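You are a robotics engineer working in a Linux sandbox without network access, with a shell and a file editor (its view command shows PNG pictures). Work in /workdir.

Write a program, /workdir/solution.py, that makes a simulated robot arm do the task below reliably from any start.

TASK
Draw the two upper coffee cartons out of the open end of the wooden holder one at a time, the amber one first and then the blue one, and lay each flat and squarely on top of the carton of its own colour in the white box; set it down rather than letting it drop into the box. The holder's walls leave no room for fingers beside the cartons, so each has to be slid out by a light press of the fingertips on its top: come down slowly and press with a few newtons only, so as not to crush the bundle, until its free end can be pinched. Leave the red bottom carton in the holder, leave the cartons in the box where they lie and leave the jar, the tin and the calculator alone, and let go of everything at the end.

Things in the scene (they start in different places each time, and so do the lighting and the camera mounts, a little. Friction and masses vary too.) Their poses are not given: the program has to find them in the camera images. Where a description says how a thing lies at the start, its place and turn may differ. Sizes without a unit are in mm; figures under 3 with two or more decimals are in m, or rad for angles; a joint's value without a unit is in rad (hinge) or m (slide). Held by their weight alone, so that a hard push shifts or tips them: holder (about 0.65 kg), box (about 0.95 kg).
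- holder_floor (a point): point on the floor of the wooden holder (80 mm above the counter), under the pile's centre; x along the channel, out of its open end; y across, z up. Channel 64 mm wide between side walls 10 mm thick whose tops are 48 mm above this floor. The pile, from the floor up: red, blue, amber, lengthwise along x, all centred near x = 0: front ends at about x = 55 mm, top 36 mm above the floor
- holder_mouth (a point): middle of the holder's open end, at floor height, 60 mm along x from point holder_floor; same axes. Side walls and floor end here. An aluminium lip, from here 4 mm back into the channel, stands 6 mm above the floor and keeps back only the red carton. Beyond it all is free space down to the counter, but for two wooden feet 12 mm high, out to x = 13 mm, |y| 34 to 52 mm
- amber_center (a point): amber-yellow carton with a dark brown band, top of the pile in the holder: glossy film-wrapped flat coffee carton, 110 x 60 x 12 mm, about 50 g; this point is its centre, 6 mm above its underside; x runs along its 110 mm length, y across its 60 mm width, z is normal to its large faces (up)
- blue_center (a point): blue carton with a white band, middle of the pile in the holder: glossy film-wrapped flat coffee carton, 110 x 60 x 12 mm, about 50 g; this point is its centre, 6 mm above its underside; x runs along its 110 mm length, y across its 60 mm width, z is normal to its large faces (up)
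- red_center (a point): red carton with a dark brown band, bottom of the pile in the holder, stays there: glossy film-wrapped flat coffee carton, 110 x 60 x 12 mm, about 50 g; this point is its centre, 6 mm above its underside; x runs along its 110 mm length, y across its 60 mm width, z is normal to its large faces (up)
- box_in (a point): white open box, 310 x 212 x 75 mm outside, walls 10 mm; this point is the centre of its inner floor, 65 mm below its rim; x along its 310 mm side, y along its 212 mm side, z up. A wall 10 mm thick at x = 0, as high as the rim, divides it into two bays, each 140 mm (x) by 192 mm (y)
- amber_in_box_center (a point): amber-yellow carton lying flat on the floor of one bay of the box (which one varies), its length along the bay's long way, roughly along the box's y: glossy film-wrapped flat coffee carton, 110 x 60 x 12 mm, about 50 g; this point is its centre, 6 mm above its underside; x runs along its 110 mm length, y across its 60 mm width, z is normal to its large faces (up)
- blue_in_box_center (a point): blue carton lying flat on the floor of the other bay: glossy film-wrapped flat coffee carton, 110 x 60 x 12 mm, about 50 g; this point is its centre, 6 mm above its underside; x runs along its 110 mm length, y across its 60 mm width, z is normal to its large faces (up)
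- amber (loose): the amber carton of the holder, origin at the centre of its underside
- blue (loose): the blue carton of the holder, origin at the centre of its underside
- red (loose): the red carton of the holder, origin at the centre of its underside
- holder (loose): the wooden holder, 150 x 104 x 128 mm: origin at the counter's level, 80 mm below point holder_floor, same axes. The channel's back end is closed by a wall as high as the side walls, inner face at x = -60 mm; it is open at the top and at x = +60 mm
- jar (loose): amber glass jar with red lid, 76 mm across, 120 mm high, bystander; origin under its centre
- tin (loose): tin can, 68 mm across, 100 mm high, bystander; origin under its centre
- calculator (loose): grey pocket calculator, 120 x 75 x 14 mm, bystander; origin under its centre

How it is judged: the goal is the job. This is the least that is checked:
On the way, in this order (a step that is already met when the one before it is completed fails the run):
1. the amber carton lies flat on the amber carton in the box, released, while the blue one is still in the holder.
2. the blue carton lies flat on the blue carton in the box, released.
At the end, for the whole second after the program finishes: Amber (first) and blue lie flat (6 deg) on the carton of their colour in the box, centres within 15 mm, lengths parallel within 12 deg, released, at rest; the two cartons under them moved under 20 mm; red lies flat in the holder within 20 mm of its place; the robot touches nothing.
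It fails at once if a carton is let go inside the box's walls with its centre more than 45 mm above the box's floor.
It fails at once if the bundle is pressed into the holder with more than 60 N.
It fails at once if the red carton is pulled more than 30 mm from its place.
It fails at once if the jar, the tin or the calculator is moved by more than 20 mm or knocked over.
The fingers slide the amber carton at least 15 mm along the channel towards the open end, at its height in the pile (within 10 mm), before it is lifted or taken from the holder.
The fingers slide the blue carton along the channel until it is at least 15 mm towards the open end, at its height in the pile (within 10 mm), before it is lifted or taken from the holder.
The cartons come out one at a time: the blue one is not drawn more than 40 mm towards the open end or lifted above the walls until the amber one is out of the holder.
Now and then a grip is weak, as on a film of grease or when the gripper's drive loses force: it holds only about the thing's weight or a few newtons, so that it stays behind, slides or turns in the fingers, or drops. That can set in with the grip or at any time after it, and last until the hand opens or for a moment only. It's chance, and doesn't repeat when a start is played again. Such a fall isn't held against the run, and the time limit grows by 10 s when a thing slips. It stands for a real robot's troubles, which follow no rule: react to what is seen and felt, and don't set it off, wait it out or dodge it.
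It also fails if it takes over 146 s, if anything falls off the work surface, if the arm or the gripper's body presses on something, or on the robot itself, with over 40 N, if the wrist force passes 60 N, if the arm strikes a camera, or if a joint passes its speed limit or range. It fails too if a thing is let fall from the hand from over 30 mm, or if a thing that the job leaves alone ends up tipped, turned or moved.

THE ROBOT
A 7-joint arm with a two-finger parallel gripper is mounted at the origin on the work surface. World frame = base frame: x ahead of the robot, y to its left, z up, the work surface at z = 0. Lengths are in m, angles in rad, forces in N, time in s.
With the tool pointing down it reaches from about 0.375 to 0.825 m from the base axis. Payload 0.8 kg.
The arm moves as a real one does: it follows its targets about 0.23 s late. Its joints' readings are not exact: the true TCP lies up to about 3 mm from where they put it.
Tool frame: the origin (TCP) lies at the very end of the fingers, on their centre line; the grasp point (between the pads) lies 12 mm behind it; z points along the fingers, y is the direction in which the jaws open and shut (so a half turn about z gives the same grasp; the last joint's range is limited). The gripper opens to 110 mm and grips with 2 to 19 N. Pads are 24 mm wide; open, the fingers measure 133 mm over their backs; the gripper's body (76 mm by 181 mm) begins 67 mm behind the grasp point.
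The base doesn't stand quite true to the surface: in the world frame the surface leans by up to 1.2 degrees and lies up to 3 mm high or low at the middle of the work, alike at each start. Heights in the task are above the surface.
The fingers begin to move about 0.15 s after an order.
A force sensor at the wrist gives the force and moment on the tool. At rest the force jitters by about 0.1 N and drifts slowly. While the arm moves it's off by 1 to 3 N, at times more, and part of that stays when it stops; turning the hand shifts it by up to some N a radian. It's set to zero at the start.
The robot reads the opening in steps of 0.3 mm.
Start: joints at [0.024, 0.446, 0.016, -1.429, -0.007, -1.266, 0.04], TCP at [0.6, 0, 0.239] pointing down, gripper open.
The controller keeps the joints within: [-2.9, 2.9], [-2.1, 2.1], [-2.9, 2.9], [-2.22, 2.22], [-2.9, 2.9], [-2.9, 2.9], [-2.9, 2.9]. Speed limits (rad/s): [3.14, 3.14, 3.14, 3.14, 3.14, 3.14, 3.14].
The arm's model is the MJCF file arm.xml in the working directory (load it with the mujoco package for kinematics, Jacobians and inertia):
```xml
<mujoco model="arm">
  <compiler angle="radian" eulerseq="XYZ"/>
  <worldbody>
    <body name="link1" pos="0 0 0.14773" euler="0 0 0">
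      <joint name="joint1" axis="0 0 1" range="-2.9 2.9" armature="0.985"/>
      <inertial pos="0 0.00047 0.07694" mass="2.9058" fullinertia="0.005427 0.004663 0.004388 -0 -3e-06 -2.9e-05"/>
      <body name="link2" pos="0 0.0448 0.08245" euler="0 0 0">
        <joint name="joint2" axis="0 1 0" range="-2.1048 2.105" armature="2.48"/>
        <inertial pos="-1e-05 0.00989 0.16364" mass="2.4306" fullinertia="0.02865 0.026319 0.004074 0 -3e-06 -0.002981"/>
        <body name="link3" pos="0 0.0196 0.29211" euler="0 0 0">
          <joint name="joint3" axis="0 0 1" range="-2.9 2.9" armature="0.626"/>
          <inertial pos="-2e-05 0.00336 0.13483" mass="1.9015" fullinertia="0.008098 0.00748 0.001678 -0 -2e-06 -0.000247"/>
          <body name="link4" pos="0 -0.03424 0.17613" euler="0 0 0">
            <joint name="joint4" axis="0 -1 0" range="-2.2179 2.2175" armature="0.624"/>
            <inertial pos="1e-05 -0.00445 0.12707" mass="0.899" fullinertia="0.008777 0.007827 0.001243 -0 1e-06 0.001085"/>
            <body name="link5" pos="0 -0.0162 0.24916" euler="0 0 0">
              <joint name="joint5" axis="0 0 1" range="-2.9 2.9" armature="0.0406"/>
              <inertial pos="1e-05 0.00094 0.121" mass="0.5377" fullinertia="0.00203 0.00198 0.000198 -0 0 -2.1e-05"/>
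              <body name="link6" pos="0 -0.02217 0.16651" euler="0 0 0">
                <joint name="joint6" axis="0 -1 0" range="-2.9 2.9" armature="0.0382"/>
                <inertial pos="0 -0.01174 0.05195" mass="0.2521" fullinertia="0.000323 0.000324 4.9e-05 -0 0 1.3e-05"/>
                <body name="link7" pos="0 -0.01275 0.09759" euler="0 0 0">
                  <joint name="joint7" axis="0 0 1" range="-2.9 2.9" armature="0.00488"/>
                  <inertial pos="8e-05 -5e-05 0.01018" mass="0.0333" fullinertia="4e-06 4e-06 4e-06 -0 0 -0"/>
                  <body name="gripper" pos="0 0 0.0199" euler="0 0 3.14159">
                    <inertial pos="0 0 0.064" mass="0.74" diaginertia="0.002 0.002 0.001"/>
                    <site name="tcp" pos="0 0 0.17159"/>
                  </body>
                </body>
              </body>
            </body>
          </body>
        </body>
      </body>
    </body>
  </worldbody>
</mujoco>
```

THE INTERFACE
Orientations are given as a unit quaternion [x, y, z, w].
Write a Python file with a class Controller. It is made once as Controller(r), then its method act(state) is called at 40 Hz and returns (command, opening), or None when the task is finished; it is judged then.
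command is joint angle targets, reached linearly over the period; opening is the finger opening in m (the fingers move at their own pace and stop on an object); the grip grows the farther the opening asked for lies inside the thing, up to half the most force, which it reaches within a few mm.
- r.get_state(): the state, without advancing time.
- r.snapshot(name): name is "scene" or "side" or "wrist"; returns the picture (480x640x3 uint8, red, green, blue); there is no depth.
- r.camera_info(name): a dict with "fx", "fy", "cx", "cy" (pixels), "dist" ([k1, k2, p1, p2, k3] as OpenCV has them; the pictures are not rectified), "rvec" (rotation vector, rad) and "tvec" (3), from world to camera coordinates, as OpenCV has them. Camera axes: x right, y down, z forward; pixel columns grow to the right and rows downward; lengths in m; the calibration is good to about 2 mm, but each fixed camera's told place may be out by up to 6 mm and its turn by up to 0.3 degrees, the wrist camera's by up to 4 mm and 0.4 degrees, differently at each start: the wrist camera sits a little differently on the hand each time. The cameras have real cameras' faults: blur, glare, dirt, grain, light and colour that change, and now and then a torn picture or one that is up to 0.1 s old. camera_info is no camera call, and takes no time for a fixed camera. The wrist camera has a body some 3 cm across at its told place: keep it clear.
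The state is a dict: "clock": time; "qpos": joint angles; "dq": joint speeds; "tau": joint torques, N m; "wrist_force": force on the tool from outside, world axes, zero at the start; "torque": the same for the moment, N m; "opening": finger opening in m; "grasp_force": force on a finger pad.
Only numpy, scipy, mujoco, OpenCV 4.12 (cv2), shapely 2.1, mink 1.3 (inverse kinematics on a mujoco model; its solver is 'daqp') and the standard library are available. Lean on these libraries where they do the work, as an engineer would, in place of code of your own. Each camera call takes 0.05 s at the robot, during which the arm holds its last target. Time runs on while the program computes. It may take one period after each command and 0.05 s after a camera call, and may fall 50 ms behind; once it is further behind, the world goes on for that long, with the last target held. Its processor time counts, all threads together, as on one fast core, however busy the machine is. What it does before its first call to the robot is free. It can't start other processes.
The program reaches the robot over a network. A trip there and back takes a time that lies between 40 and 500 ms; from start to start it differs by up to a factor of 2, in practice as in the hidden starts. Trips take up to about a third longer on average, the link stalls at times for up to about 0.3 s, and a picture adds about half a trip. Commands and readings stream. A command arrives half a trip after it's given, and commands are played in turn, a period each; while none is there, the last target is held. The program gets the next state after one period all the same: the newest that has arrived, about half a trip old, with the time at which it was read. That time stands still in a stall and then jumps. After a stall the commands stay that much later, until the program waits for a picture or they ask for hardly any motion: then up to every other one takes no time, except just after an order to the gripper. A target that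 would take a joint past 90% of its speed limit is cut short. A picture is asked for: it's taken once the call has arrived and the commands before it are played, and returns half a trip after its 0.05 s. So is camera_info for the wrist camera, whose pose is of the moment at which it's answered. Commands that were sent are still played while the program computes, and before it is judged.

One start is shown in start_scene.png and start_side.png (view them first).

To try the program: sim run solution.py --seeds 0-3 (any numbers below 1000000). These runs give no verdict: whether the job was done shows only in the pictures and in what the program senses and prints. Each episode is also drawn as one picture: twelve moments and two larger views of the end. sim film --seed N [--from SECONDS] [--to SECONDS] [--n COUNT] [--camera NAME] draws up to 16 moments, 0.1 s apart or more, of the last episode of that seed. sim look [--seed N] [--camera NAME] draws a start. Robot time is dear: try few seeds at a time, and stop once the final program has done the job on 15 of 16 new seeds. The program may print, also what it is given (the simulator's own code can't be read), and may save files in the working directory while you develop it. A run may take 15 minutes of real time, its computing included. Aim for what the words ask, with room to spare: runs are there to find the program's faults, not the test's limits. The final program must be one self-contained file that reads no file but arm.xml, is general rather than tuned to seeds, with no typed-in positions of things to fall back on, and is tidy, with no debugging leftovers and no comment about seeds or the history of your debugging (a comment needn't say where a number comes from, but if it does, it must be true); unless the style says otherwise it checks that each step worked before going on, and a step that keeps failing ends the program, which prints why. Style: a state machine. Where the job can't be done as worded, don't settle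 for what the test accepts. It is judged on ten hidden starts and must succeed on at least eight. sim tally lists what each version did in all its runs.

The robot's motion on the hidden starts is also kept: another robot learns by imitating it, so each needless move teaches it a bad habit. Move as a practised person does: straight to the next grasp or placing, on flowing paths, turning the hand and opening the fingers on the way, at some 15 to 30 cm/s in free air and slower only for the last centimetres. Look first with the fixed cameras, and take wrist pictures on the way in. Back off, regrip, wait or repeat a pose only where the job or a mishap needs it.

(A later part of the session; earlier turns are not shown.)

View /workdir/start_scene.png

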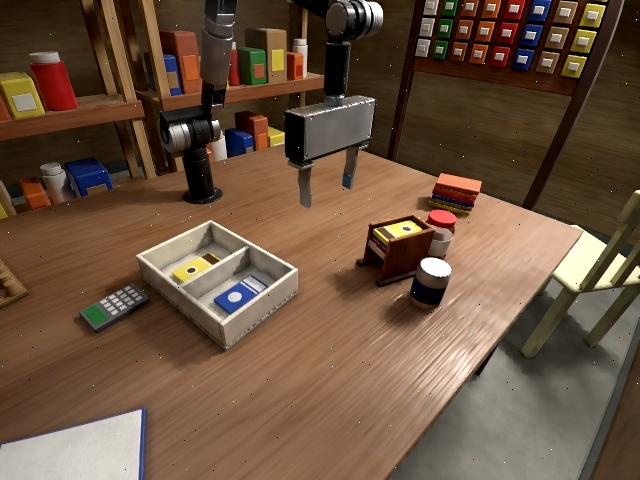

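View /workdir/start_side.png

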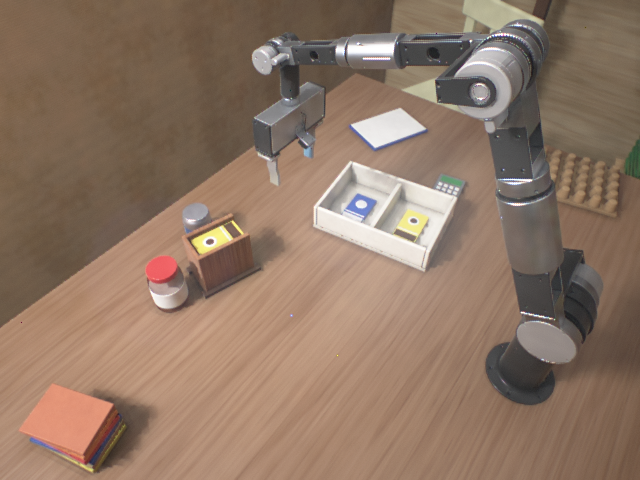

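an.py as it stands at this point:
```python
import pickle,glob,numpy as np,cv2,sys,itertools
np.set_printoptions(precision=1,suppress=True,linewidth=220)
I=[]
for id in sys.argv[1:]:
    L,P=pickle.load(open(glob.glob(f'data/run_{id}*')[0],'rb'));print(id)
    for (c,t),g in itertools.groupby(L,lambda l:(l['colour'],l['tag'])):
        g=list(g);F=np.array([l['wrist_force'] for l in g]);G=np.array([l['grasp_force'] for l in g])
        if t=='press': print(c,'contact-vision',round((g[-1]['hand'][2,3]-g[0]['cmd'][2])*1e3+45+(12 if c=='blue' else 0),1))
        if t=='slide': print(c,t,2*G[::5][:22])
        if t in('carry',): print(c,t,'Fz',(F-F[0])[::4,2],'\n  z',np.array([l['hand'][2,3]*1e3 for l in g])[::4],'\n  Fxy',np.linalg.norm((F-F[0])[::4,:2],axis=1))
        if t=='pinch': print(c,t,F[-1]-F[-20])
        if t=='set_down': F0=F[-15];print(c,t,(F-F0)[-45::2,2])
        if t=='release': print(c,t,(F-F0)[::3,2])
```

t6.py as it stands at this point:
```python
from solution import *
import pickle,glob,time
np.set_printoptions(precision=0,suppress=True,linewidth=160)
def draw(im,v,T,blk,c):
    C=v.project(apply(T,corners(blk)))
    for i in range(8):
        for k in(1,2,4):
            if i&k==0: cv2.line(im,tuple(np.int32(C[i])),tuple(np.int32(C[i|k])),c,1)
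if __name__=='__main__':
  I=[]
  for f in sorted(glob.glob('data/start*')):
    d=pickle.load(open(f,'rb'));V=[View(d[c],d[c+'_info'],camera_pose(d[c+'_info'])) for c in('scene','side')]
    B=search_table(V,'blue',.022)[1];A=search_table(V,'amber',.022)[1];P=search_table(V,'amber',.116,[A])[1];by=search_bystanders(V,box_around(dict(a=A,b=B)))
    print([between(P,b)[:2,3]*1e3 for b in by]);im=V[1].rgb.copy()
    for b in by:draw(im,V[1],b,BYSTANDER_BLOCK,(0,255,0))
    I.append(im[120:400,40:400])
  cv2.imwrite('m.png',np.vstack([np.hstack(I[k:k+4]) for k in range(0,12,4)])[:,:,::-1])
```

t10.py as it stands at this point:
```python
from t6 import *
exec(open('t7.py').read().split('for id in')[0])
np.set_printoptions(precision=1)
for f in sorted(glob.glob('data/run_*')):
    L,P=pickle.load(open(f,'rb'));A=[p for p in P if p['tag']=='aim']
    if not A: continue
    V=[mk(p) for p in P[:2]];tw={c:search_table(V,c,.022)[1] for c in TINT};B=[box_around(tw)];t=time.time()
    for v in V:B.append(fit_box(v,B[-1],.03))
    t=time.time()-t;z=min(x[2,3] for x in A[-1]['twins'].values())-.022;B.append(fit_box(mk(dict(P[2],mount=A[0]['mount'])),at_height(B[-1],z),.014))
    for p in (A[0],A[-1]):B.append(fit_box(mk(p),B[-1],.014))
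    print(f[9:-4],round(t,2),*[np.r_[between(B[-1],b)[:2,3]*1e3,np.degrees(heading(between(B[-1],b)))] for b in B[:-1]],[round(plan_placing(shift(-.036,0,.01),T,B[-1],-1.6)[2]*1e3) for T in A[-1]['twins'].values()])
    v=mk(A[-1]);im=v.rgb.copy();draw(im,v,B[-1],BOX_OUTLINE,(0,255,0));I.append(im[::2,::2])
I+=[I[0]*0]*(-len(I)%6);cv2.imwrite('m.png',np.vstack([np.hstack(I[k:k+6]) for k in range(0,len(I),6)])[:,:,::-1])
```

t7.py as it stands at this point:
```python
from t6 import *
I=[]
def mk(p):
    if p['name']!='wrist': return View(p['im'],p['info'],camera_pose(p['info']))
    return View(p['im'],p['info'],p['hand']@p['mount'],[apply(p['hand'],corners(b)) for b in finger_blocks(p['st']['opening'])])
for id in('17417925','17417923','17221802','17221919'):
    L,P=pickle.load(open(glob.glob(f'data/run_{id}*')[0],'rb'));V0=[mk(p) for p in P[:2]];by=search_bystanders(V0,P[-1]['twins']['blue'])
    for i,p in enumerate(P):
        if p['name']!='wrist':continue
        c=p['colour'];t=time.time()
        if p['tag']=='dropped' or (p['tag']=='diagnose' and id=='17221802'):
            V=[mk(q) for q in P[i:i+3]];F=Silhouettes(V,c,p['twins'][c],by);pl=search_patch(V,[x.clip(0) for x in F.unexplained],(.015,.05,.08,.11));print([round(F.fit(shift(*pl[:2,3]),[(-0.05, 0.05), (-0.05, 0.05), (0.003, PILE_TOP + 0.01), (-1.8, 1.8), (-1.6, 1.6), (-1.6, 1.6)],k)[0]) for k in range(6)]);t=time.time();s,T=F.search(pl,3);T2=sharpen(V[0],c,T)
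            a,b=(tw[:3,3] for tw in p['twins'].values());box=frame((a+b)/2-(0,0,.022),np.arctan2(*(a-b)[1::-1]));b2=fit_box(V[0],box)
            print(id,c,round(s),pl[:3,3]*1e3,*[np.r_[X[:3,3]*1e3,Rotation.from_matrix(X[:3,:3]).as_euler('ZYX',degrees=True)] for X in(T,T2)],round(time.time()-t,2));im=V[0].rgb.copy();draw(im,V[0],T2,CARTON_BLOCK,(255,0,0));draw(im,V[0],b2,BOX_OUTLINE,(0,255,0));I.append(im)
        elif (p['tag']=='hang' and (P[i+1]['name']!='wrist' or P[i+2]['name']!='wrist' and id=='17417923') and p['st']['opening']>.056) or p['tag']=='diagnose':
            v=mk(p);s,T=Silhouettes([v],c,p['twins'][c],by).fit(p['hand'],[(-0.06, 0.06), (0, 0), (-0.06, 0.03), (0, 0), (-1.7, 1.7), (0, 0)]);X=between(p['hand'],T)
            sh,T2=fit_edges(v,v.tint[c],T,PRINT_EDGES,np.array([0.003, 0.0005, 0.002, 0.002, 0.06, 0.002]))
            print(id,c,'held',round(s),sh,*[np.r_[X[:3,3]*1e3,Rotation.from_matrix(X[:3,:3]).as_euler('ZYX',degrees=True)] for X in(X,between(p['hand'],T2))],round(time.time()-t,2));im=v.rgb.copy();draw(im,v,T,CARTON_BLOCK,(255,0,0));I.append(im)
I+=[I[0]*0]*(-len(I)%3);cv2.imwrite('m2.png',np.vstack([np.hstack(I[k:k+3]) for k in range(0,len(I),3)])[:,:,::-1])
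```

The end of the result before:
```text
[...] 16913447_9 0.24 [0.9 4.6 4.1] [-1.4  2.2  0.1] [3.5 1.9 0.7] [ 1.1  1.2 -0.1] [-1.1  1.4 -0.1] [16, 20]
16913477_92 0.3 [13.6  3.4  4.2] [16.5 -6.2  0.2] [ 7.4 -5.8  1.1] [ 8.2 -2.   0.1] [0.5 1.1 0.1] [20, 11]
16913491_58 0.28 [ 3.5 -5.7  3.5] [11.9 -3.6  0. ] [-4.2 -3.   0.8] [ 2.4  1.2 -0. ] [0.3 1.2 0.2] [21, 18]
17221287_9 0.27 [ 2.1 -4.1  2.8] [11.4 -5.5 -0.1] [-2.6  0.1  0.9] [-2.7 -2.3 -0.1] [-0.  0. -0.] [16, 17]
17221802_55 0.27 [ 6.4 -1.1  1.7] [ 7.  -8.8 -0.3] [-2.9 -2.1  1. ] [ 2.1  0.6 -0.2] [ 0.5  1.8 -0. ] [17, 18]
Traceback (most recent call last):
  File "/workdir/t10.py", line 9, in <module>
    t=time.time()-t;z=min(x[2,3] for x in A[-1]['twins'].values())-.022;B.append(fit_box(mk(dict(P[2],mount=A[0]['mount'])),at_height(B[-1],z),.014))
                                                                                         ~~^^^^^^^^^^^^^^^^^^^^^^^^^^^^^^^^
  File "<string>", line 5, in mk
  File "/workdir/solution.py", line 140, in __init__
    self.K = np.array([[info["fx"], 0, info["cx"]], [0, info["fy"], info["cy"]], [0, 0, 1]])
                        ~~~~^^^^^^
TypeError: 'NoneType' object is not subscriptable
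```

```bash
cd /workdir; sed -i "s/mount=A\[0\]\['mount'\]/mount=A[0]['mount'],info=A[0]['info']/" t10.py; python t10.py | tail -11; python mkdev.py; sim run dev.py --seeds 20,108,111,114 > out.txt || cat out.txt; cat out.txt
```

```text
16913477_92 0.21 [13.6  3.4  4.2] [16.5 -6.2  0.2] [ 7.4 -5.8  1.1] [ 8.2 -2.   0.1] [0.5 1.1 0.1] [20, 11]
16913491_58 0.22 [ 3.5 -5.7  3.5] [11.9 -3.6  0. ] [-4.2 -3.   0.8] [ 2.4  1.2 -0. ] [0.3 1.2 0.2] [21, 18]
17221287_9 0.31 [ 2.1 -4.1  2.8] [11.4 -5.5 -0.1] [-2.6  0.1  0.9] [-2.7 -2.3 -0.1] [-0.  0. -0.] [16, 17]
17221802_55 0.2 [ 6.4 -1.1  1.7] [ 7.  -8.8 -0.3] [-2.9 -2.1  1. ] [ 2.1  0.6 -0.2] [ 0.5  1.8 -0. ] [17, 18]
18946222_13 0.24 [ 9.5  2.  -3.3] [-0.  -0.5  0.3] [-6.3 -2.3  1.1] [ 1.8 -1.   0.3] [-0. -0.  0.] [21, 6]
18946222_57 0.3 [ 9.3  8.7 -9.6] [ 4.4 -4.2 -0. ] [0.3 0.3 1.2] [-0.6 -1.1 -0. ] [-1.8  1.6 -0.2] [21, 3]
18946226_63 0.3 [-4.5 -1.3 -1.6] [-8.4  5.6 -0.3] [-4.   0.1  1. ] [0.4 0.  0.2] [-0.1  0.1  0.6] [22, 6]
19212356_18 0.28 [ 8.7  2.5 -3.5] [-0.9 -0.   0.1] [-7.2 -1.8  0.9] [ 0.8 -1.9  0.3] [-2.7 -0.5 -0.2] [20, 6]
19212357_59 0.29 [11.9 -1.  -1.3] [-9.5 -1.6  1.1] [ 7.9 -0.3  0.6] [ 2.  -0.3  0.1] [-1.9  2.4 -0.2] [20, 20]
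19319183_18 0.3 [-0.5  3.   0.3] [-2.9  1.8  0.4] [ 4.  -5.3  1.1] [-1.  -1.7  0.1] [ 1.8 -0.6  0.6] [20, 19]
19319186_16 0.39 [ 0.5 -4.7  1.4] [-4.4 -2.1 -0.3] [-2.2 -0.4  0.7] [-0.4  1.1  0.2] [ 1.7 -0.3  0.3] [20, 9]
seed 20: ran (41.37 s, 1.18 s of it while the program computed)
  peaks (forces smoothed over 0.04 s; joint_speed as a share of its limit): {'wrist_N': 9.1, 'joint_speed': 0.72}
  printed:
    id 19883791_24
    amber stack [-0.2, -1.4, 13.2, 179.8, -0.0, 0.0]
    blue stack [-1.3, 1.2, 15.0, -179.8, 0.0, -0.0]
    Both cartons are stacked in the box.
    survey@0.0 approach@2.6 press@5.1 slide@7.0 inspect@8.2 (x41.5 y1.5) pinch@10.0 draw@11.6 carry@12.4 aim@13.7 (swing 0 aside 0 open 72 clear 17.9 yaw -106) set_down@14.7 release@17.9 approach@19.8 press@22.8 slide@24.9 inspect@26.1 (x42.2 y0.1) pinch@27.9 draw@29.6 carry@30.3 aim@32.8 (swing 0 aside 0 open 72 clear 8.3 yaw 65) set_down@33.8 release@36.8
seed 108: ran (44.26 s, 1.4 s of it while the program computed)
  peaks (forces smoothed over 0.04 s; joint_speed as a share of its limit): {'wrist_N': 8.72, 'joint_speed': 0.72}
  printed:
    id 19883608_0
    amber stack [-1.9, -0.5, 15.1, 179.5, 0.0, -0.0]
    blue stack [-1.6, -0.9, 13.3, 180.0, -0.0, -0.0]
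    Both cartons are stacked in the box.
    survey@0.0 approach@3.1 press@5.8 slide@7.8 inspect@8.9 (x41.0 y1.4) pinch@10.9 draw@12.6 carry@13.4 aim@15.2 (swing 0 aside 0 open 72 clear 9.8 yaw -61) set_down@16.3 release@19.2 approach@21.2 press@24.9 slide@27.1 inspect@28.2 (x41.0 y1.0) pinch@30.2 draw@32.0 carry@32.8 aim@34.1 (swing 0 aside 0 open 72 clear 19.3 yaw -78) set_down@35.3 release@39.0
seed 111: ran (38.75 s, 1.31 s of it while the program computed)
  peaks (forces smoothed over 0.04 s; joint_speed as a share of its limit): {'wrist_N': 12.69, 'joint_speed': 0.71}
  printed:
    id 19883534_73
    amber stack [-0.9, -1.5, 14.9, 179.6, -0.0, -0.0]
    blue stack [-0.1, -1.4, 13.0, 179.8, 0.0, 0.0]
    Both cartons are stacked in the box.
    survey@0.0 approach@2.4 press@5.1 slide@8.7 inspect@9.8 (x38.8 y0.0) pinch@11.5 draw@13.0 carry@13.7 aim@14.7 (swing 0 aside 0 open 72 clear 19.1 yaw -103) set_down@15.5 release@18.1 approach@19.9 press@22.4 slide@24.6 inspect@25.7 (x40.2 y0.1) pinch@27.4 draw@29.0 carry@29.8 aim@30.5 (swing 0 aside -0 open 72 clear 13.2 yaw -119) set_down@31.4 release@34.5
seed 114: ran (43.84 s, 1.16 s of it while the program computed)
  peaks (forces smoothed over 0.04 s; joint_speed as a share of its limit): {'wrist_N': 9.98, 'joint_speed': 0.71}
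  printed:
    id 19883534_25
    amber stack [-1.6, -1.5, 15.0, 179.7, 0.0, 0.0]
    blue stack [-1.8, 1.4, 13.9, 179.8, 0.0, -0.0]
    Both cartons are stacked in the box.
    survey@0.0 approach@2.4 press@5.5 slide@8.8 inspect@10.0 (x40.3 y0.6) pinch@11.8 draw@13.3 carry@14.1 aim@15.2 (swing 0 aside 0 open 72 clear 19.9 yaw -88) set_down@16.1 release@18.8 approach@20.7 press@23.6 slide@25.7 inspect@27.0 (x41.5 y0.7) pinch@28.8 draw@30.4 carry@31.2 aim@34.4 (swing 0 aside 0 open 72 clear 7.7 yaw 70) set_down@35.3 release@39.3
seed 20 drawn, picture: /workdir/pics/film_36_20.png
seed 108 drawn, picture: /workdir/pics/film_36_108.png
seed 111 drawn, picture: /workdir/pics/film_36_111.png
seed 114 drawn, picture: /workdir/pics/film_36_114.png
4 run
```

```bash
cd /workdir; python endv.py out.txt; python an.py $(awk '/ id /{print $2}' out.txt) | grep -v -e Fxy -e '^  z' -e contact -e pinch; cat > fl.py <<'E'
import pickle,glob,numpy as np,sys
np.set_printoptions(precision=1,suppress=True,linewidth=220)
L,P=pickle.load(open(glob.glob(f'data/run_{sys.argv[1]}*')[0],'rb'))
for l in L[::3]:
    if float(sys.argv[2])<l['clock']<float(sys.argv[3]): print(l['tag'],f"{l['clock']:.2f} g {l['grasp_force']:.1f} o {l['opening']*1e3:.1f}",l['hand'][:3,3]*1e3,l['cmd'][:3]*1e3,l['wrist_force'])
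E
python fl.py 19883791 4.5 9
```

View /workdir/m.png

```text
20 holder 4.4mm(0.99) box 0.1mm(1.00) jar 0.1mm(1.00) tin 0.2mm(1.00) press max 5.9
108 holder 3.6mm(1.00) box 0.1mm(1.00) jar 0.1mm(1.00) tin 0.1mm(0.99) press max 5.8
111 holder 0.3mm(0.99) box 0.1mm(1.00) jar 0.2mm(1.00) tin 0.4mm(0.99) press max 6.1
114 holder 0.1mm(0.99) box 1.1mm(0.99) jar 0.1mm(1.00) tin 1.4mm(0.98) press max 5.7
19883791_24
amber slide [1.3 1.2 1.1 1.2 2.1 3.1 3.9 4.  4.8 5.4]
amber carry Fz [ 0.  -0.6 -2.  -2.1 -1.7 -1.4 -1.4 -1.2 -2.1 -1.8 -1.3 -1.2 -1.2] 
amber set_down [-0.  -0.2 -0.3 -0.4  0.   0.1 -0.3  0.  -0.2 -0.1  0.1  0.1  0.  -0.1  0.   0.  -0.2 -0.  -0.1  0.1 -0.2 -0.1  0.2]
amber release [ 1.4  2.2  3.7  5.7  6.2  7.6  8.1  9.7  0.3  0.5  0.6  0.  -0.6 -1.3  0.1  0.8  0.6]
blue slide [1.1 1.  0.9 0.9 1.8 2.7 3.1 3.7 4.4 5.3]
blue carry Fz [ 0.   0.3 -3.4 -2.7 -2.7 -2.9 -3.8 -3.5 -3.5 -2.7 -1.9 -2.  -2.1 -2.7 -3.  -2.5 -2.4 -3.  -2.4 -2.9 -3.  -1.9 -2.  -2.3 -2.7] 
blue set_down [-0.3 -0.3 -0.2  0.5  0.4  0.4  0.3  0.1  0.1 -0.1  0.  -0.   0.2  0.2  0.1  0.  -0.   0.2  0.3  0.3  0.5  0.7  0.8]
blue release [ 1.3  1.8  1.9  1.8  1.7  1.7  1.6  1.6  0.8  0.9  0.8  0.3 -0.6  0.4 -0.4  0.3  1.5]
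19883608_0
amber slide [1.8 1.7 1.6 1.6 1.8 2.6 3.4 3.6 4.3 5.1]
amber carry Fz [ 0.   0.2 -0.2 -2.9 -2.7 -2.6 -1.8 -2.2 -3.1 -2.4 -2.3 -0.9 -2.  -3.  -2.6 -2.5 -2.6 -1.6] 
amber set_down [ 0.9  0.4 -0.  -0.5 -0.1 -0.3 -0.5 -0.2 -0.5 -0.6 -0.6 -0.4 -0.2 -0.1 -0.2  0.  -0.1 -0.1  0.  -0.1 -0.  -0.3  0.4]
amber release [ 1.2  1.9  2.9  4.3  5.8  7.1  7.9  8.2  8.7 -0.2  0.2  0.1  0.7 -0.2 -0.6 -0.7 -0.3]
blue slide [0.7 0.3 0.1 0.  0.  0.7 1.9 1.9 2.5 3.3]
blue carry Fz [ 0.  -0.4  0.7 -2.4 -2.8 -2.4 -2.1 -2.7 -3.3 -1.8 -1.6 -1.5 -2.4 -2.8] 
blue set_down [-0.  -0.  -0.1  0.1 -0.1  0.1  0.2  0.1  0.   0.   0.1 -0.1  0.1 -0.1  0.   0.   0.1 -0.1  0.   0.2  0.9  1.   1.1]
blue release [ 1.3  2.7  3.8  5.   6.2  6.9  7.3  7.9  8.3 -0.3 -0.2  0.2  0.1 -0.5 -0.9 -1.  -0.4]
19883534_73
amber slide [0.4 0.7 1.4 2.3 3.2 4.  5.2 5.5 5.6 5.6]
amber carry Fz [ 0.  -0.3  0.3 -0.2  0.   0.2 -0.3 -0.6  0.4  0.5] 
amber set_down [-0.4  0.6  0.4  0.2 -0.3 -1.3 -0.6 -0.  -0.5 -0.2 -0.5 -0.4 -0.3 -0.1 -0.3  0.  -0.1 -0.1  0.  -0.2 -0.1  0.2  0.7]
amber release [ 1.8  2.3  4.7  6.7  8.1  8.3  9.6  0.3  0.4  0.6 -0.1 -0.6 -0.7  0.4  0.2  0.7  1.2]
blue slide [2.3 1.8 2.  2.4 3.1 3.4 4.2 5.2 5.4 5.6]
blue carry Fz [ 0.   0.1 -0.3  0.4  0.2 -0.4 -0.2 -0.8] 
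blue set_down [ 0.1  0.2  0.1  0.3  0.4  0.4  0.3  0.1  0.1  0.   0.2  0.1  0.1  0.2  0.1  0.  -0.1  0.   0.  -0.   0.2  0.2  0.2]
blue release [ 1.2  3.9  5.9  8.2  8.7 12.3 13.4  0.6  0.6  0.3  0.1 -0.6 -0.2  0.4  0.1  1.1  0.5]
19883534_25
amber slide [0.5 1.  1.7 2.5 3.5 4.4 5.5 5.5 5.5 5.5]
amber carry Fz [ 0.  -2.2 -2.4 -2.4 -2.8 -1.9 -2.9 -2.6 -2.1 -1.9 -2. ] 
amber set_down [-0.4 -0.2 -0.2 -0.1 -1.  -0.3 -0.5 -0.5 -0.4 -0.1 -0.2  0.3  0.3  0.   0.   0.   0.   0.2 -0.  -0.   0.1  0.   1. ]
amber release [ 2.2  2.6  4.7  6.7  8.4  9.  10.2  2.6  0.7  0.5  0.8 -0.3 -0.2 -1.2 -0.5  0.2 -0.1]
blue slide [0.8 0.6 0.5 0.6 1.6 2.2 2.1 2.5 3.6 4.4]
blue carry Fz [ 0.  -2.3 -2.  -2.8 -1.8 -2.3 -2.5 -2.3 -1.8 -2.5 -2.5 -2.7 -2.5 -2.1 -2.8 -2.1 -2.8 -3.1 -2.8 -1.8 -2.8 -1.4 -2.1 -2.2 -2.  -2.7 -2.5 -2.3 -2.8 -1.9 -2.6 -2.2] 
blue set_down [-0.6 -0.6 -0.9 -0.9 -0.8 -0.9 -0.9 -0.8 -0.6 -0.5 -0.4 -0.3 -0.2 -0.1 -0.   0.   0.4  0.3  0.3  0.4  0.6  0.5  0.6]
blue release [ 0.8  2.3  1.6  4.2  5.5  6.5  7.2  3.1  0.5  0.1  0.3 -0.1 -0.8 -1.  -0.7 -0.5 -0.3]
press 5.16 g 0.0 o 0.3 [571.8 128.8 161.3] [571.9 128.8 160.3] [ 4.5 -2.2  0.4]
press 5.23 g 0.0 o 0.3 [571.7 128.9 161.2] [572.6 129.2 157.6] [ 4.3 -2.4  0.7]
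press 5.32 g 0.0 o 0.3 [571.7 128.9 161.1] [574.  130.1 153. ] [ 4.3 -2.4  0.4]
press 5.38 g 0.0 o 0.3 [571.7 128.9 161. ] [575.9 131.2 146.7] [ 4.3 -2.2  0.4]
press 5.47 g 0.0 o 0.3 [571.6 129.  161. ] [577.9 132.5 139.9] [ 4.2 -2.2  0.4]
press 5.54 g 0.0 o 0.3 [571.6 129.  161. ] [579.6 133.6 133.5] [ 4.4 -2.3  0.4]
press 5.62 g 0.0 o 0.3 [571.7 129.  161. ] [580.3 134.3 128.3] [ 4.2 -2.3  0.5]
press 5.69 g 0.0 o 0.3 [571.8 129.1 160.6] [579.8 134.5 124.5] [ 4.  -2.2  0.6]
press 5.77 g 0.0 o 0.3 [572.3 129.4 159.3] [578.2 134.2 122.3] [ 4.2 -2.1  0.6]
press 5.84 g 0.0 o 0.3 [573.2 129.9 156.7] [576.3 133.8 120.6] [ 4.3 -2.5  0.2]
press 5.91 g 0.0 o 0.3 [574.2 130.6 153. ] [574.6 133.4 119.1] [ 4.5 -2.1  0.4]
press 5.98 g 0.0 o 0.3 [575.6 131.5 147.8] [573.5 133.1 118.2] [ 3.9 -2.3  0.7]
press 6.07 g 0.0 o 0.3 [577.3 132.7 141.1] [572.9 133.  117.7] [ 4.5 -2.   0.2]
press 6.13 g 0.0 o 0.3 [578.5 133.2 135.9] [572.7 132.9 117.5] [ 4.6 -2.1  0.5]
press 6.21 g 0.0 o 0.3 [579.1 133.7 130.8] [572.6 132.9 117.4] [ 4.7 -2.2  0.7]
press 6.28 g 0.0 o 0.3 [578.9 133.9 127.3] [572.4 132.9 117.3] [ 4.3 -1.5  0.5]
press 6.37 g 0.0 o 0.3 [577.7 133.9 123.8] [572.3 132.9 117.2] [ 4.1 -1.8  0.4]
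press 6.43 g 0.0 o 0.3 [576.6 133.7 121.9] [572.2 132.8 117.1] [ 4.3 -2.2  0.4]
press 6.52 g 0.0 o 0.3 [575.  133.4 119.7] [572.  132.8 117. ] [ 4.5 -2.2  0.3]
press 6.59 g 0.0 o 0.3 [573.9 133.2 118.2] [571.9 132.8 116.9] [ 4.4 -2.7 -0.2]
press 6.67 g 0.0 o 0.3 [573.2 133.  117.2] [571.8 132.7 116.7] [ 4.6 -2.2  0.1]
press 6.73 g 0.0 o 0.3 [572.8 133.  116.7] [571.7 132.7 116.6] [ 4.4 -2.2 -0. ]
press 6.82 g 1.2 o 0.3 [572.7 132.9 116.4] [571.6 132.7 116.6] [ 4.2 -1.9  2.5]
press 6.89 g 1.4 o 0.3 [572.7 132.9 116.4] [571.6 132.7 116.5] [ 3.9 -2.2  2.9]
press 6.96 g 1.0 o 0.3 [572.7 132.9 116.4] [571.6 132.7 116.2] [ 4.4 -2.1  2.3]
slide 7.04 g 0.7 o 0.3 [572.6 132.9 116.4] [571.6 132.7 116. ] [ 4.8 -1.8  1.7]
slide 7.12 g 0.6 o 0.3 [572.3 132.8 116.5] [571.6 132.5 115.9] [ 5.  -2.1  1.5]
slide 7.18 g 0.6 o 0.3 [572.1 132.7 116.5] [571.8 131.6 115.9] [ 4.8 -2.   1.3]
slide 7.26 g 0.5 o 0.3 [571.9 132.7 116.5] [572.1 129.9 115.9] [ 4.9 -2.1  1.3]
slide 7.33 g 0.5 o 0.3 [571.7 132.7 116.5] [572.7 127.3 115.9] [ 4.7 -2.   1.1]
slide 7.42 g 0.6 o 0.3 [571.7 132.6 116.5] [573.4 123.7 115.9] [ 4.8 -2.   1.3]
slide 7.49 g 0.8 o 0.3 [571.7 132.6 116.5] [574.3 119.5 115.9] [ 4.6 -2.1  1.8]
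slide 7.55 g 1.1 o 0.3 [571.7 132.6 116.4] [575.2 114.9 115.9] [ 4.3 -2.1  2.2]
slide 7.63 g 1.4 o 0.3 [571.7 132.6 116.4] [576.2 110.  115.9] [ 4.1 -2.1  2.8]
slide 7.71 g 1.7 o 0.3 [571.7 132.6 116.4] [577.2 105.4 115.9] [ 3.8 -2.2  3.5]
slide 7.78 g 2.0 o 0.3 [571.7 132.6 116.4] [578.  101.2 115.9] [ 3.4 -1.9  4.1]
slide 7.87 g 1.9 o 0.3 [572.  132.1 116.4] [578.7  97.7 115.9] [ 4.2 -0.5  3.7]
slide 7.94 g 2.1 o 0.3 [572.7 129.8 116.5] [579.3  95.1 115.9] [ 4.  -0.6  4.2]
slide 8.02 g 2.3 o 0.3 [573.5 126.3 116.5] [579.6  93.5 115.9] [ 4.  -0.1  4.9]
slide 8.08 g 2.6 o 0.3 [574.3 122.4 116.6] [579.8  92.7 115.9] [ 4.3 -0.2  5.6]
slide 8.17 g 2.7 o 0.3 [575.5 117.2 116.6] [579.8  92.5 115.9] [ 4.5 -0.   5.7]
inspect 8.24 g 2.8 o 0.3 [576.5 112.5 116.7] [579.8  92.5 116.2] [ 4.  -0.5  5.9]
inspect 8.30 g 2.8 o 0.3 [577.2 108.9 116.7] [579.8  92.5 119.3] [ 3.6 -0.6  6. ]
inspect 8.39 g 2.9 o 0.3 [578.3 103.8 116.8] [579.8  92.5 125.7] [ 4.1 -0.2  6. ]
inspect 8.46 g 2.9 o 0.3 [579.  100.6 116.9] [579.8  92.2 133.2] [ 4.1 -0.7  6.1]
inspect 8.54 g 2.9 o 0.3 [579.6  97.4 116.9] [580.3  88.5 138.6] [ 4.1 -0.6  5.7]
inspect 8.60 g 2.9 o 0.3 [579.9  95.8 116.9] [581.6  79.5 140.4] [ 3.9 -0.3  6. ]
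inspect 8.69 g 2.9 o 0.3 [580.3  94.2 117. ] [583.4  66.5 140.4] [ 3.9 -0.9  5.9]
inspect 8.77 g 2.1 o 0.3 [580.3  93.4 117. ] [585.3  52.4 140.4] [ 4.3 -1.   4.2]
inspect 8.84 g 0.0 o 0.3 [579.8  92.7 117.2] [586.9  40.7 140.4] [ 4.1 -2.   0.2]
inspect 8.92 g 0.0 o 0.3 [578.   91.8 118.7] [587.8  33.9 140.4] [ 3.8 -2.1 -0. ]
inspect 8.99 g 0.0 o 1.0 [575.7  90.8 122.1] [588.1  32.  140.4] [ 3.9 -2.  -0.2]
```

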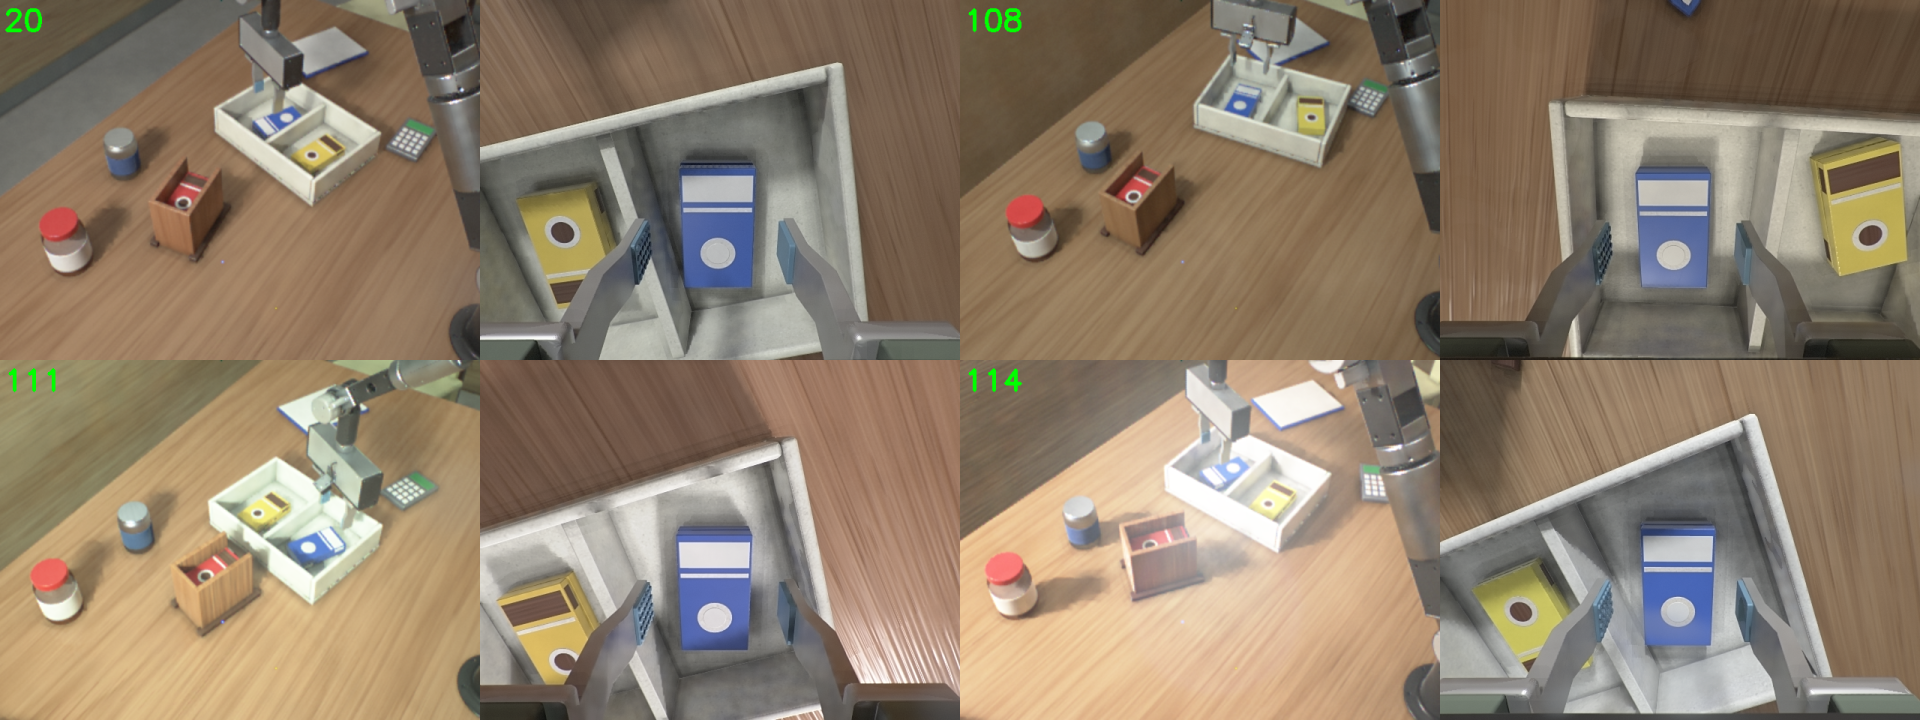

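```bash
cd /workdir; cat > lat.py <<'E'
from t6 import *
import sys
np.set_printoptions(precision=1)
L,P=pickle.load(open(glob.glob(f'data/run_{sys.argv[1]}*')[0],'rb'));pile=P[-1]['pile'];F0=None
for l in L[::3]:
    T=between(pile,l['hand']);c=between(pile,frame(l['cmd'][:3],l['cmd'][3]))
    if l['tag'] in('pinch','draw','carry','aim') and T[0,3]<.19 and T[2,3]<.02 and (l['tag']!='pinch' or l['opening']<.085):
        F=pile[:3,:3].T@l['wrist_force']
        print(l['colour'],l['tag'],f"{l['clock']:.2f} o {l['opening']*1e3:.1f}",T[:3,3]*1e3,round(np.degrees(heading(T)),1),c[:3,3]*1e3,F)
for p in P:
    if p['tag'] in('inspect','release') or 1:
        if p['carton'] is not None and p['tag']in('inspect','aim'): print(p['tag'],between(pile,p['carton'])[:3,3]*1e3,np.degrees(heading(between(pile,p['carton']))).round(1))
E
python lat.py 19883791; python lat.py 19883608 | tail -22
```

```text
amber pinch 11.47 o 79.2 [77.3  2.1 -9.4] 0.6 [ 77.    1.9 -10. ] [2.8 4.  0.2]
amber pinch 11.54 o 68.9 [77.3  2.  -9.6] 0.6 [ 77.    1.9 -10. ] [2.9 4.1 0.3]
amber draw 11.61 o 59.9 [77.3  2.  -9.7] 0.6 [ 77.    1.9 -10. ] [2.8 3.9 0.4]
amber draw 11.69 o 59.9 [77.3  2.  -9.7] 0.6 [77.   1.9 -9.6] [2.5 4.2 0.8]
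amber draw 11.77 o 59.9 [77.3  2.  -9.7] 0.6 [77.   1.9 -8.3] [2.5 3.9 0.8]
amber draw 11.84 o 59.9 [77.3  2.  -9.7] 0.6 [77.1  1.9 -6.9] [2.6 3.9 0.9]
amber draw 11.92 o 59.9 [77.3  2.  -9.7] 0.6 [78.7  1.9 -6. ] [2.7 3.9 0.7]
amber draw 11.99 o 59.9 [77.3  2.  -9.7] 0.6 [83.1  1.9 -5.6] [2.6 3.8 0.9]
amber draw 12.06 o 59.9 [77.3  2.  -9.8] 0.6 [90.8  2.  -5.1] [2.6 3.6 0.8]
amber draw 12.12 o 59.9 [77.3  2.  -9.7] 0.6 [101.2   2.1  -4.4] [2.6 4.  0.8]
amber draw 12.22 o 59.9 [77.3  2.  -9.7] 0.6 [113.6   2.3  -3.5] [2.6 3.8 1. ]
amber draw 12.29 o 59.9 [77.3  2.  -9.7] 0.6 [126.5   2.4  -2.6] [2.8 4.5 0.7]
amber draw 12.37 o 59.9 [77.3  1.4 -9.7] 0.6 [138.8   2.5  -1.7] [2.8 4.3 1.1]
amber carry 12.43 o 59.9 [77.2  1.1 -9.7] 0.6 [149.2   2.7  -0.1] [2.7 5.2 0.8]
amber carry 12.52 o 59.9 [78.1  0.3 -9.7] 0.8 [156.6   2.7   4.6] [1.2 5.5 1. ]
amber carry 12.59 o 59.9 [82.1 -0.6 -9.3] 0.8 [161.1   2.4  11.9] [ 1.8  5.3 -0.8]
amber carry 12.67 o 59.9 [89.3 -0.5 -8. ] 0.9 [164.3  -0.4  18.9] [ 2.1  4.8 -0.6]
amber carry 12.73 o 59.9 [98.  -0.2 -6.2] 0.9 [168.2  -6.8  22.8] [ 3.   3.9 -1.4]
amber carry 12.81 o 59.9 [109.4   0.8  -3.8] 0.8 [174.6 -17.3  23.5] [ 3.1  4.2 -0.9]
amber carry 12.89 o 59.9 [122.9   1.8  -2.1] 0.7 [183.4 -31.9  23.5] [ 3.2  4.2 -0.2]
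amber carry 12.97 o 59.9 [134.5   2.1  -1. ] 0.6 [194.1 -49.7  23.5] [ 3.2  3.6 -0.2]
amber carry 13.04 o 59.9 [144.4   2.1   1.1] 0.6 [206.1 -69.7  23.5] [ 2.5  4.6 -0.7]
amber carry 13.11 o 59.9 [151.4   2.    4.2] 0.5 [218.6 -90.4  23.5] [ 2.5  3.5 -0.4]
amber carry 13.19 o 59.9 [157.9   0.7   8.1] 0.4 [ 230.7 -110.4   23.5] [ 3.   4.2 -0.9]
amber carry 13.27 o 59.9 [162.9  -1.6  13.6] -0.0 [ 241.5 -128.4   23.5] [ 2.5  3.9 -0. ]
blue pinch 29.40 o 80.3 [ 76.9   0.8 -21.4] 0.7 [ 77.    0.5 -22. ] [2.7 3.8 0.1]
blue pinch 29.48 o 68.9 [ 76.9   0.7 -21.6] 0.7 [ 77.    0.5 -22. ] [ 2.8  3.7 -0.1]
blue draw 29.55 o 59.9 [ 76.9   0.7 -21.7] 0.7 [ 77.    0.5 -22. ] [2.6 3.5 0.4]
blue draw 29.62 o 59.9 [ 76.9   0.7 -21.7] 0.7 [ 77.    0.5 -21.5] [2.7 3.7 0.7]
blue draw 29.70 o 59.9 [ 76.9   0.7 -21.7] 0.7 [ 77.    0.5 -20.2] [2.7 3.7 0.8]
blue draw 29.77 o 59.9 [ 76.9   0.7 -21.7] 0.7 [ 77.1   0.5 -18.8] [2.7 3.4 0.9]
blue draw 29.86 o 59.9 [ 76.9   0.7 -21.7] 0.7 [ 78.7   0.5 -18. ] [2.8 3.6 1. ]
blue draw 29.93 o 59.9 [ 76.9   0.7 -21.7] 0.7 [ 83.2   0.6 -17.6] [2.6 3.5 0.9]
blue draw 30.01 o 59.9 [ 76.9   0.7 -21.7] 0.7 [ 90.8   0.7 -17. ] [2.7 3.6 1. ]
blue draw 30.07 o 59.9 [ 76.9   0.7 -21.7] 0.7 [101.3   0.8 -16.3] [2.7 3.3 2.4]
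blue draw 30.15 o 59.9 [ 76.9   0.7 -21.8] 0.7 [113.6   1.  -15.4] [2.8 3.  2.3]
blue draw 30.23 o 59.9 [ 76.9   0.7 -21.7] 0.7 [126.6   1.2 -14.5] [2.8 3.7 2. ]
blue draw 30.31 o 59.9 [ 76.9   0.3 -21.7] 0.7 [138.8   1.3 -13.6] [2.7 4.4 1.8]
blue carry 30.38 o 59.9 [ 76.9  -0.4 -21.7] 0.8 [149.    1.4 -11.9] [2.8 4.7 2.8]
blue carry 30.45 o 59.9 [ 77.6  -0.8 -21.7] 0.8 [156.3   1.5  -6.4] [1.3 6.  2. ]
blue carry 30.53 o 59.9 [ 81.9  -1.8 -21.4] 0.9 [160.4   1.6   2.8] [ 1.7  5.  -1.3]
blue carry 30.60 o 59.9 [ 88.2  -2.  -20.4] 1.0 [162.2   1.4  12.8] [ 1.2  5.2 -0.9]
blue carry 30.68 o 59.9 [ 99.   -1.5 -18.1] 1.0 [163.3   1.1  20.3] [ 2.4  3.8 -0.3]
blue carry 30.75 o 59.9 [109.2  -0.5 -15.8] 0.9 [165.2   0.4  23.3] [ 2.2  3.6 -0.5]
blue carry 30.83 o 59.9 [122.6   0.7 -13.8] 0.8 [168.   -0.6  23.5] [ 2.6  3.9 -0.9]
blue carry 30.91 o 59.9 [134.2   1.  -12.6] 0.8 [172.   -2.   23.5] [ 3.5  3.6 -1.4]
blue carry 30.98 o 59.9 [144.    0.9 -10.2] 0.7 [177.   -3.8  23.5] [ 2.2  3.8 -1.4]
blue carry 31.06 o 59.9 [151.7   0.8  -6.4] 0.7 [183.2  -6.   23.5] [ 2.6  3.7 -1.2]
blue carry 31.13 o 59.9 [156.8   0.5  -0.8] 0.9 [190.5  -8.6  23.5] [ 2.9  3.9 -1.4]
blue carry 31.21 o 59.9 [160.1   0.8   7.1] 1.4 [198.8 -11.5  23.5] [ 2.7  4.4 -1. ]
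blue carry 31.28 o 59.9 [162.6   1.1  14.3] 2.3 [208.  -14.8  23.5] [ 2.6  4.1 -0.1]
blue carry 31.36 o 59.9 [165.    0.7  18.8] 3.8 [217.9 -18.3  23.5] [ 2.7  4.7 -0.3]
inspect [24.6  0.  -0.1] -0.0
aim [41.5  1.5 -0. ] 0.6
inspect [ 25.5  -0.3 -12. ] 0.5
aim [ 42.2   0.1 -12. ] 0.7
blue draw 32.58 o 59.9 [ 77.1   1.8 -21.8] 1.1 [109.2   2.3 -15.8] [1.5 0.6 1.3]
blue draw 32.64 o 59.9 [ 77.1   1.8 -21.8] 1.1 [122.2   2.6 -14.8] [1.4 0.6 1.5]
blue draw 32.72 o 59.9 [ 77.1   1.8 -21.8] 1.1 [134.9   2.8 -14. ] [1.4 0.6 1.5]
blue carry 32.80 o 59.9 [ 77.1   1.8 -21.7] 1.1 [146.1   3.  -12.9] [1.4 1.4 1. ]
blue carry 32.86 o 59.9 [ 77.2   1.3 -21.7] 1.1 [154.7   3.2  -8.7] [1.7 1.4 1.1]
blue carry 32.95 o 59.9 [ 77.5   0.6 -21.7] 1.2 [160.3   3.3  -0.5] [1.  1.3 2.1]
blue carry 33.02 o 59.9 [ 79.6   0.5 -21.6] 1.2 [164.7   3.2   9.8] [0.3 2.5 0.7]
blue carry 33.09 o 59.9 [ 84.    0.1 -21.2] 1.2 [170.7   2.6  18.5] [ 1.   2.  -0.9]
blue carry 33.17 o 59.9 [ 91.5  -0.1 -20.5] 1.2 [180.9   1.6  23.2] [ 0.8  2.6 -1.3]
blue carry 33.24 o 59.9 [101.3  -0.3 -19.4] 1.2 [195.8   0.1  24. ] [ 0.5  2.7 -1.1]
blue carry 33.32 o 59.9 [112.8   0.1 -17.9] 1.2 [214.9  -1.8  24. ] [ 1.4  0.9 -1.2]
blue carry 33.39 o 59.9 [124.8   0.6 -16.6] 1.2 [237.2  -4.   24. ] [ 1.8  0.2 -0.5]
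blue carry 33.47 o 59.9 [136.2   1.3 -14.7] 1.1 [261.3  -6.3  24. ] [ 2.   1.5 -1.2]
blue carry 33.55 o 59.9 [146.9   1.8 -10.6] 1.1 [285.8  -8.8  24. ] [ 2.4  0.7 -2.1]
blue carry 33.62 o 59.9 [154.5   2.2  -4.3] 1.1 [309. -11.  24.] [ 1.2  0.8 -1.7]
blue carry 33.70 o 59.9 [160.7   2.6   3.8] 1.2 [329.6 -13.1  24. ] [ 1.1  0.8 -0.6]
blue carry 33.77 o 59.9 [167.4   2.9  11.9] 1.5 [346.2 -14.7  24. ] [ 1.4  0.3 -0.1]
blue carry 33.83 o 59.9 [174.1   2.8  16.8] 1.7 [358.3 -15.9  24. ] [ 0.8  0.7 -1.2]
inspect [24.6  0.  -0. ] -0.0
aim [41.   1.4 -0. ] 0.6
inspect [ 25.   -0.2 -12. ] 0.2
aim [ 41.   1. -12.] 1.1
```

```bash
cd /workdir; python - <<'E'
from t6 import *
exec(open('t7.py').read().split('for id in')[0])
for id in('19883791','19883608','19883534_73'):
    L,P=pickle.load(open(glob.glob(f'data/run_{id}*')[0],'rb'));a,b=mk(P[1]),mk(P[-1]);x,y=a.project(P[-1]['pile'][:3,3]-[0,0,.05]).astype(int)
    A,B=[cv2.resize(v.rgb[y-60:y+60,x-60:x+60],None,fx=4,fy=4,interpolation=cv2.INTER_CUBIC) for v in(a,b)];I.append(np.hstack([A,B,np.clip(128+2*(A.astype(int)-B),0,255).astype(np.uint8)]))
cv2.imwrite('m.png',np.vstack(I)[:,:,::-1])
E
python lat.py 19883534_73 | grep -e carry -e draw | awk 'NR%2' | cut -c1-100
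```

View /workdir/m.png

```text
amber draw 13.01 o 59.9 [76.8  0.5 -9.7] 0.7 [77.   0.5 -9.7] [ 2.  -2.   1.1]
amber draw 13.15 o 59.9 [76.8  0.5 -9.7] 0.7 [77.   0.5 -7.2] [ 1.8 -2.   1.4]
amber draw 13.31 o 59.9 [76.8  0.6 -9.7] 0.8 [81.2  0.6 -5.6] [ 1.8 -2.2  1.8]
amber draw 13.46 o 59.9 [76.8  0.6 -9.7] 0.8 [97.2  0.8 -4.6] [ 1.7 -2.1  1.6]
amber draw 13.60 o 59.9 [77.   0.2 -9.7] 0.8 [122.    1.1  -2.9] [ 1.5 -1.   1.9]
amber carry 13.76 o 59.9 [79.3  0.  -9. ] 0.8 [146.5   1.4  -0.9] [ 1.3 -0.4 -0.9]
amber carry 13.91 o 59.9 [89.4  0.5 -6.6] 0.9 [161.7   1.8   9.4] [ 1.9 -1.2 -0.2]
amber carry 14.06 o 59.9 [109.2   0.8  -4.3] 0.8 [169.8  12.5  21.8] [ 1.9 -2.  -0.2]
amber carry 14.21 o 59.9 [132.8   1.4  -2. ] 0.7 [182.2  41.6  23.4] [ 2.1 -1.2 -0.1]
amber carry 14.36 o 59.9 [152.2   1.7   4.1] 0.7 [196.9  76.1  23.4] [ 1.9 -1.1  0.1]
amber carry 14.51 o 59.9 [165.    3.7  12.8] 0.9 [206.1  97.9  23.4] [ 1.9 -1.9 -2.1]
blue draw 29.02 o 59.9 [ 77.    0.4 -21.7] 0.3 [ 77.    0.3 -21.9] [ 2.2 -1.4  0.8]
blue draw 29.17 o 59.9 [ 77.    0.4 -21.7] 0.3 [ 77.    0.3 -19.8] [ 2.2 -1.4  1.2]
blue draw 29.32 o 59.9 [ 77.    0.4 -21.8] 0.3 [ 79.8   0.3 -17.8] [ 2.2 -1.6  1.7]
blue draw 29.47 o 59.9 [ 77.    0.4 -21.8] 0.3 [ 93.9   0.3 -16.8] [ 2.3 -1.6  1.8]
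blue draw 29.62 o 59.9 [ 77.1   0.2 -21.8] 0.3 [117.8   0.5 -15.2] [ 1.9 -0.6  1.6]
blue carry 29.77 o 59.9 [ 77.9  -0.4 -21.4] 0.3 [142.7   0.6 -13.4] [ 1.2  0.2 -0.2]
blue carry 29.92 o 59.9 [ 86.3  -0.  -19.1] 0.5 [159.2   0.7  -3.7] [ 1.7 -1.1 -0.6]
blue carry 30.07 o 59.9 [105.1   0.1 -16.7] 0.5 [171.2  -5.1  15.7] [ 2.2 -1.2  0.2]
blue carry 30.22 o 59.9 [128.7   0.4 -14.5] 0.3 [192.6 -22.   23.4] [ 2.6 -1.5 -0.2]
blue carry 30.37 o 59.9 [149.    0.6  -8.7] 0.2 [211.9 -37.2  23.4] [ 2.7 -1.8 -0.4]
blue carry 30.51 o 59.9 [163.   -1.4   5. ] -0.7 [216.3 -40.6  23.4] [ 1.7 -1.3 -0.3]
```

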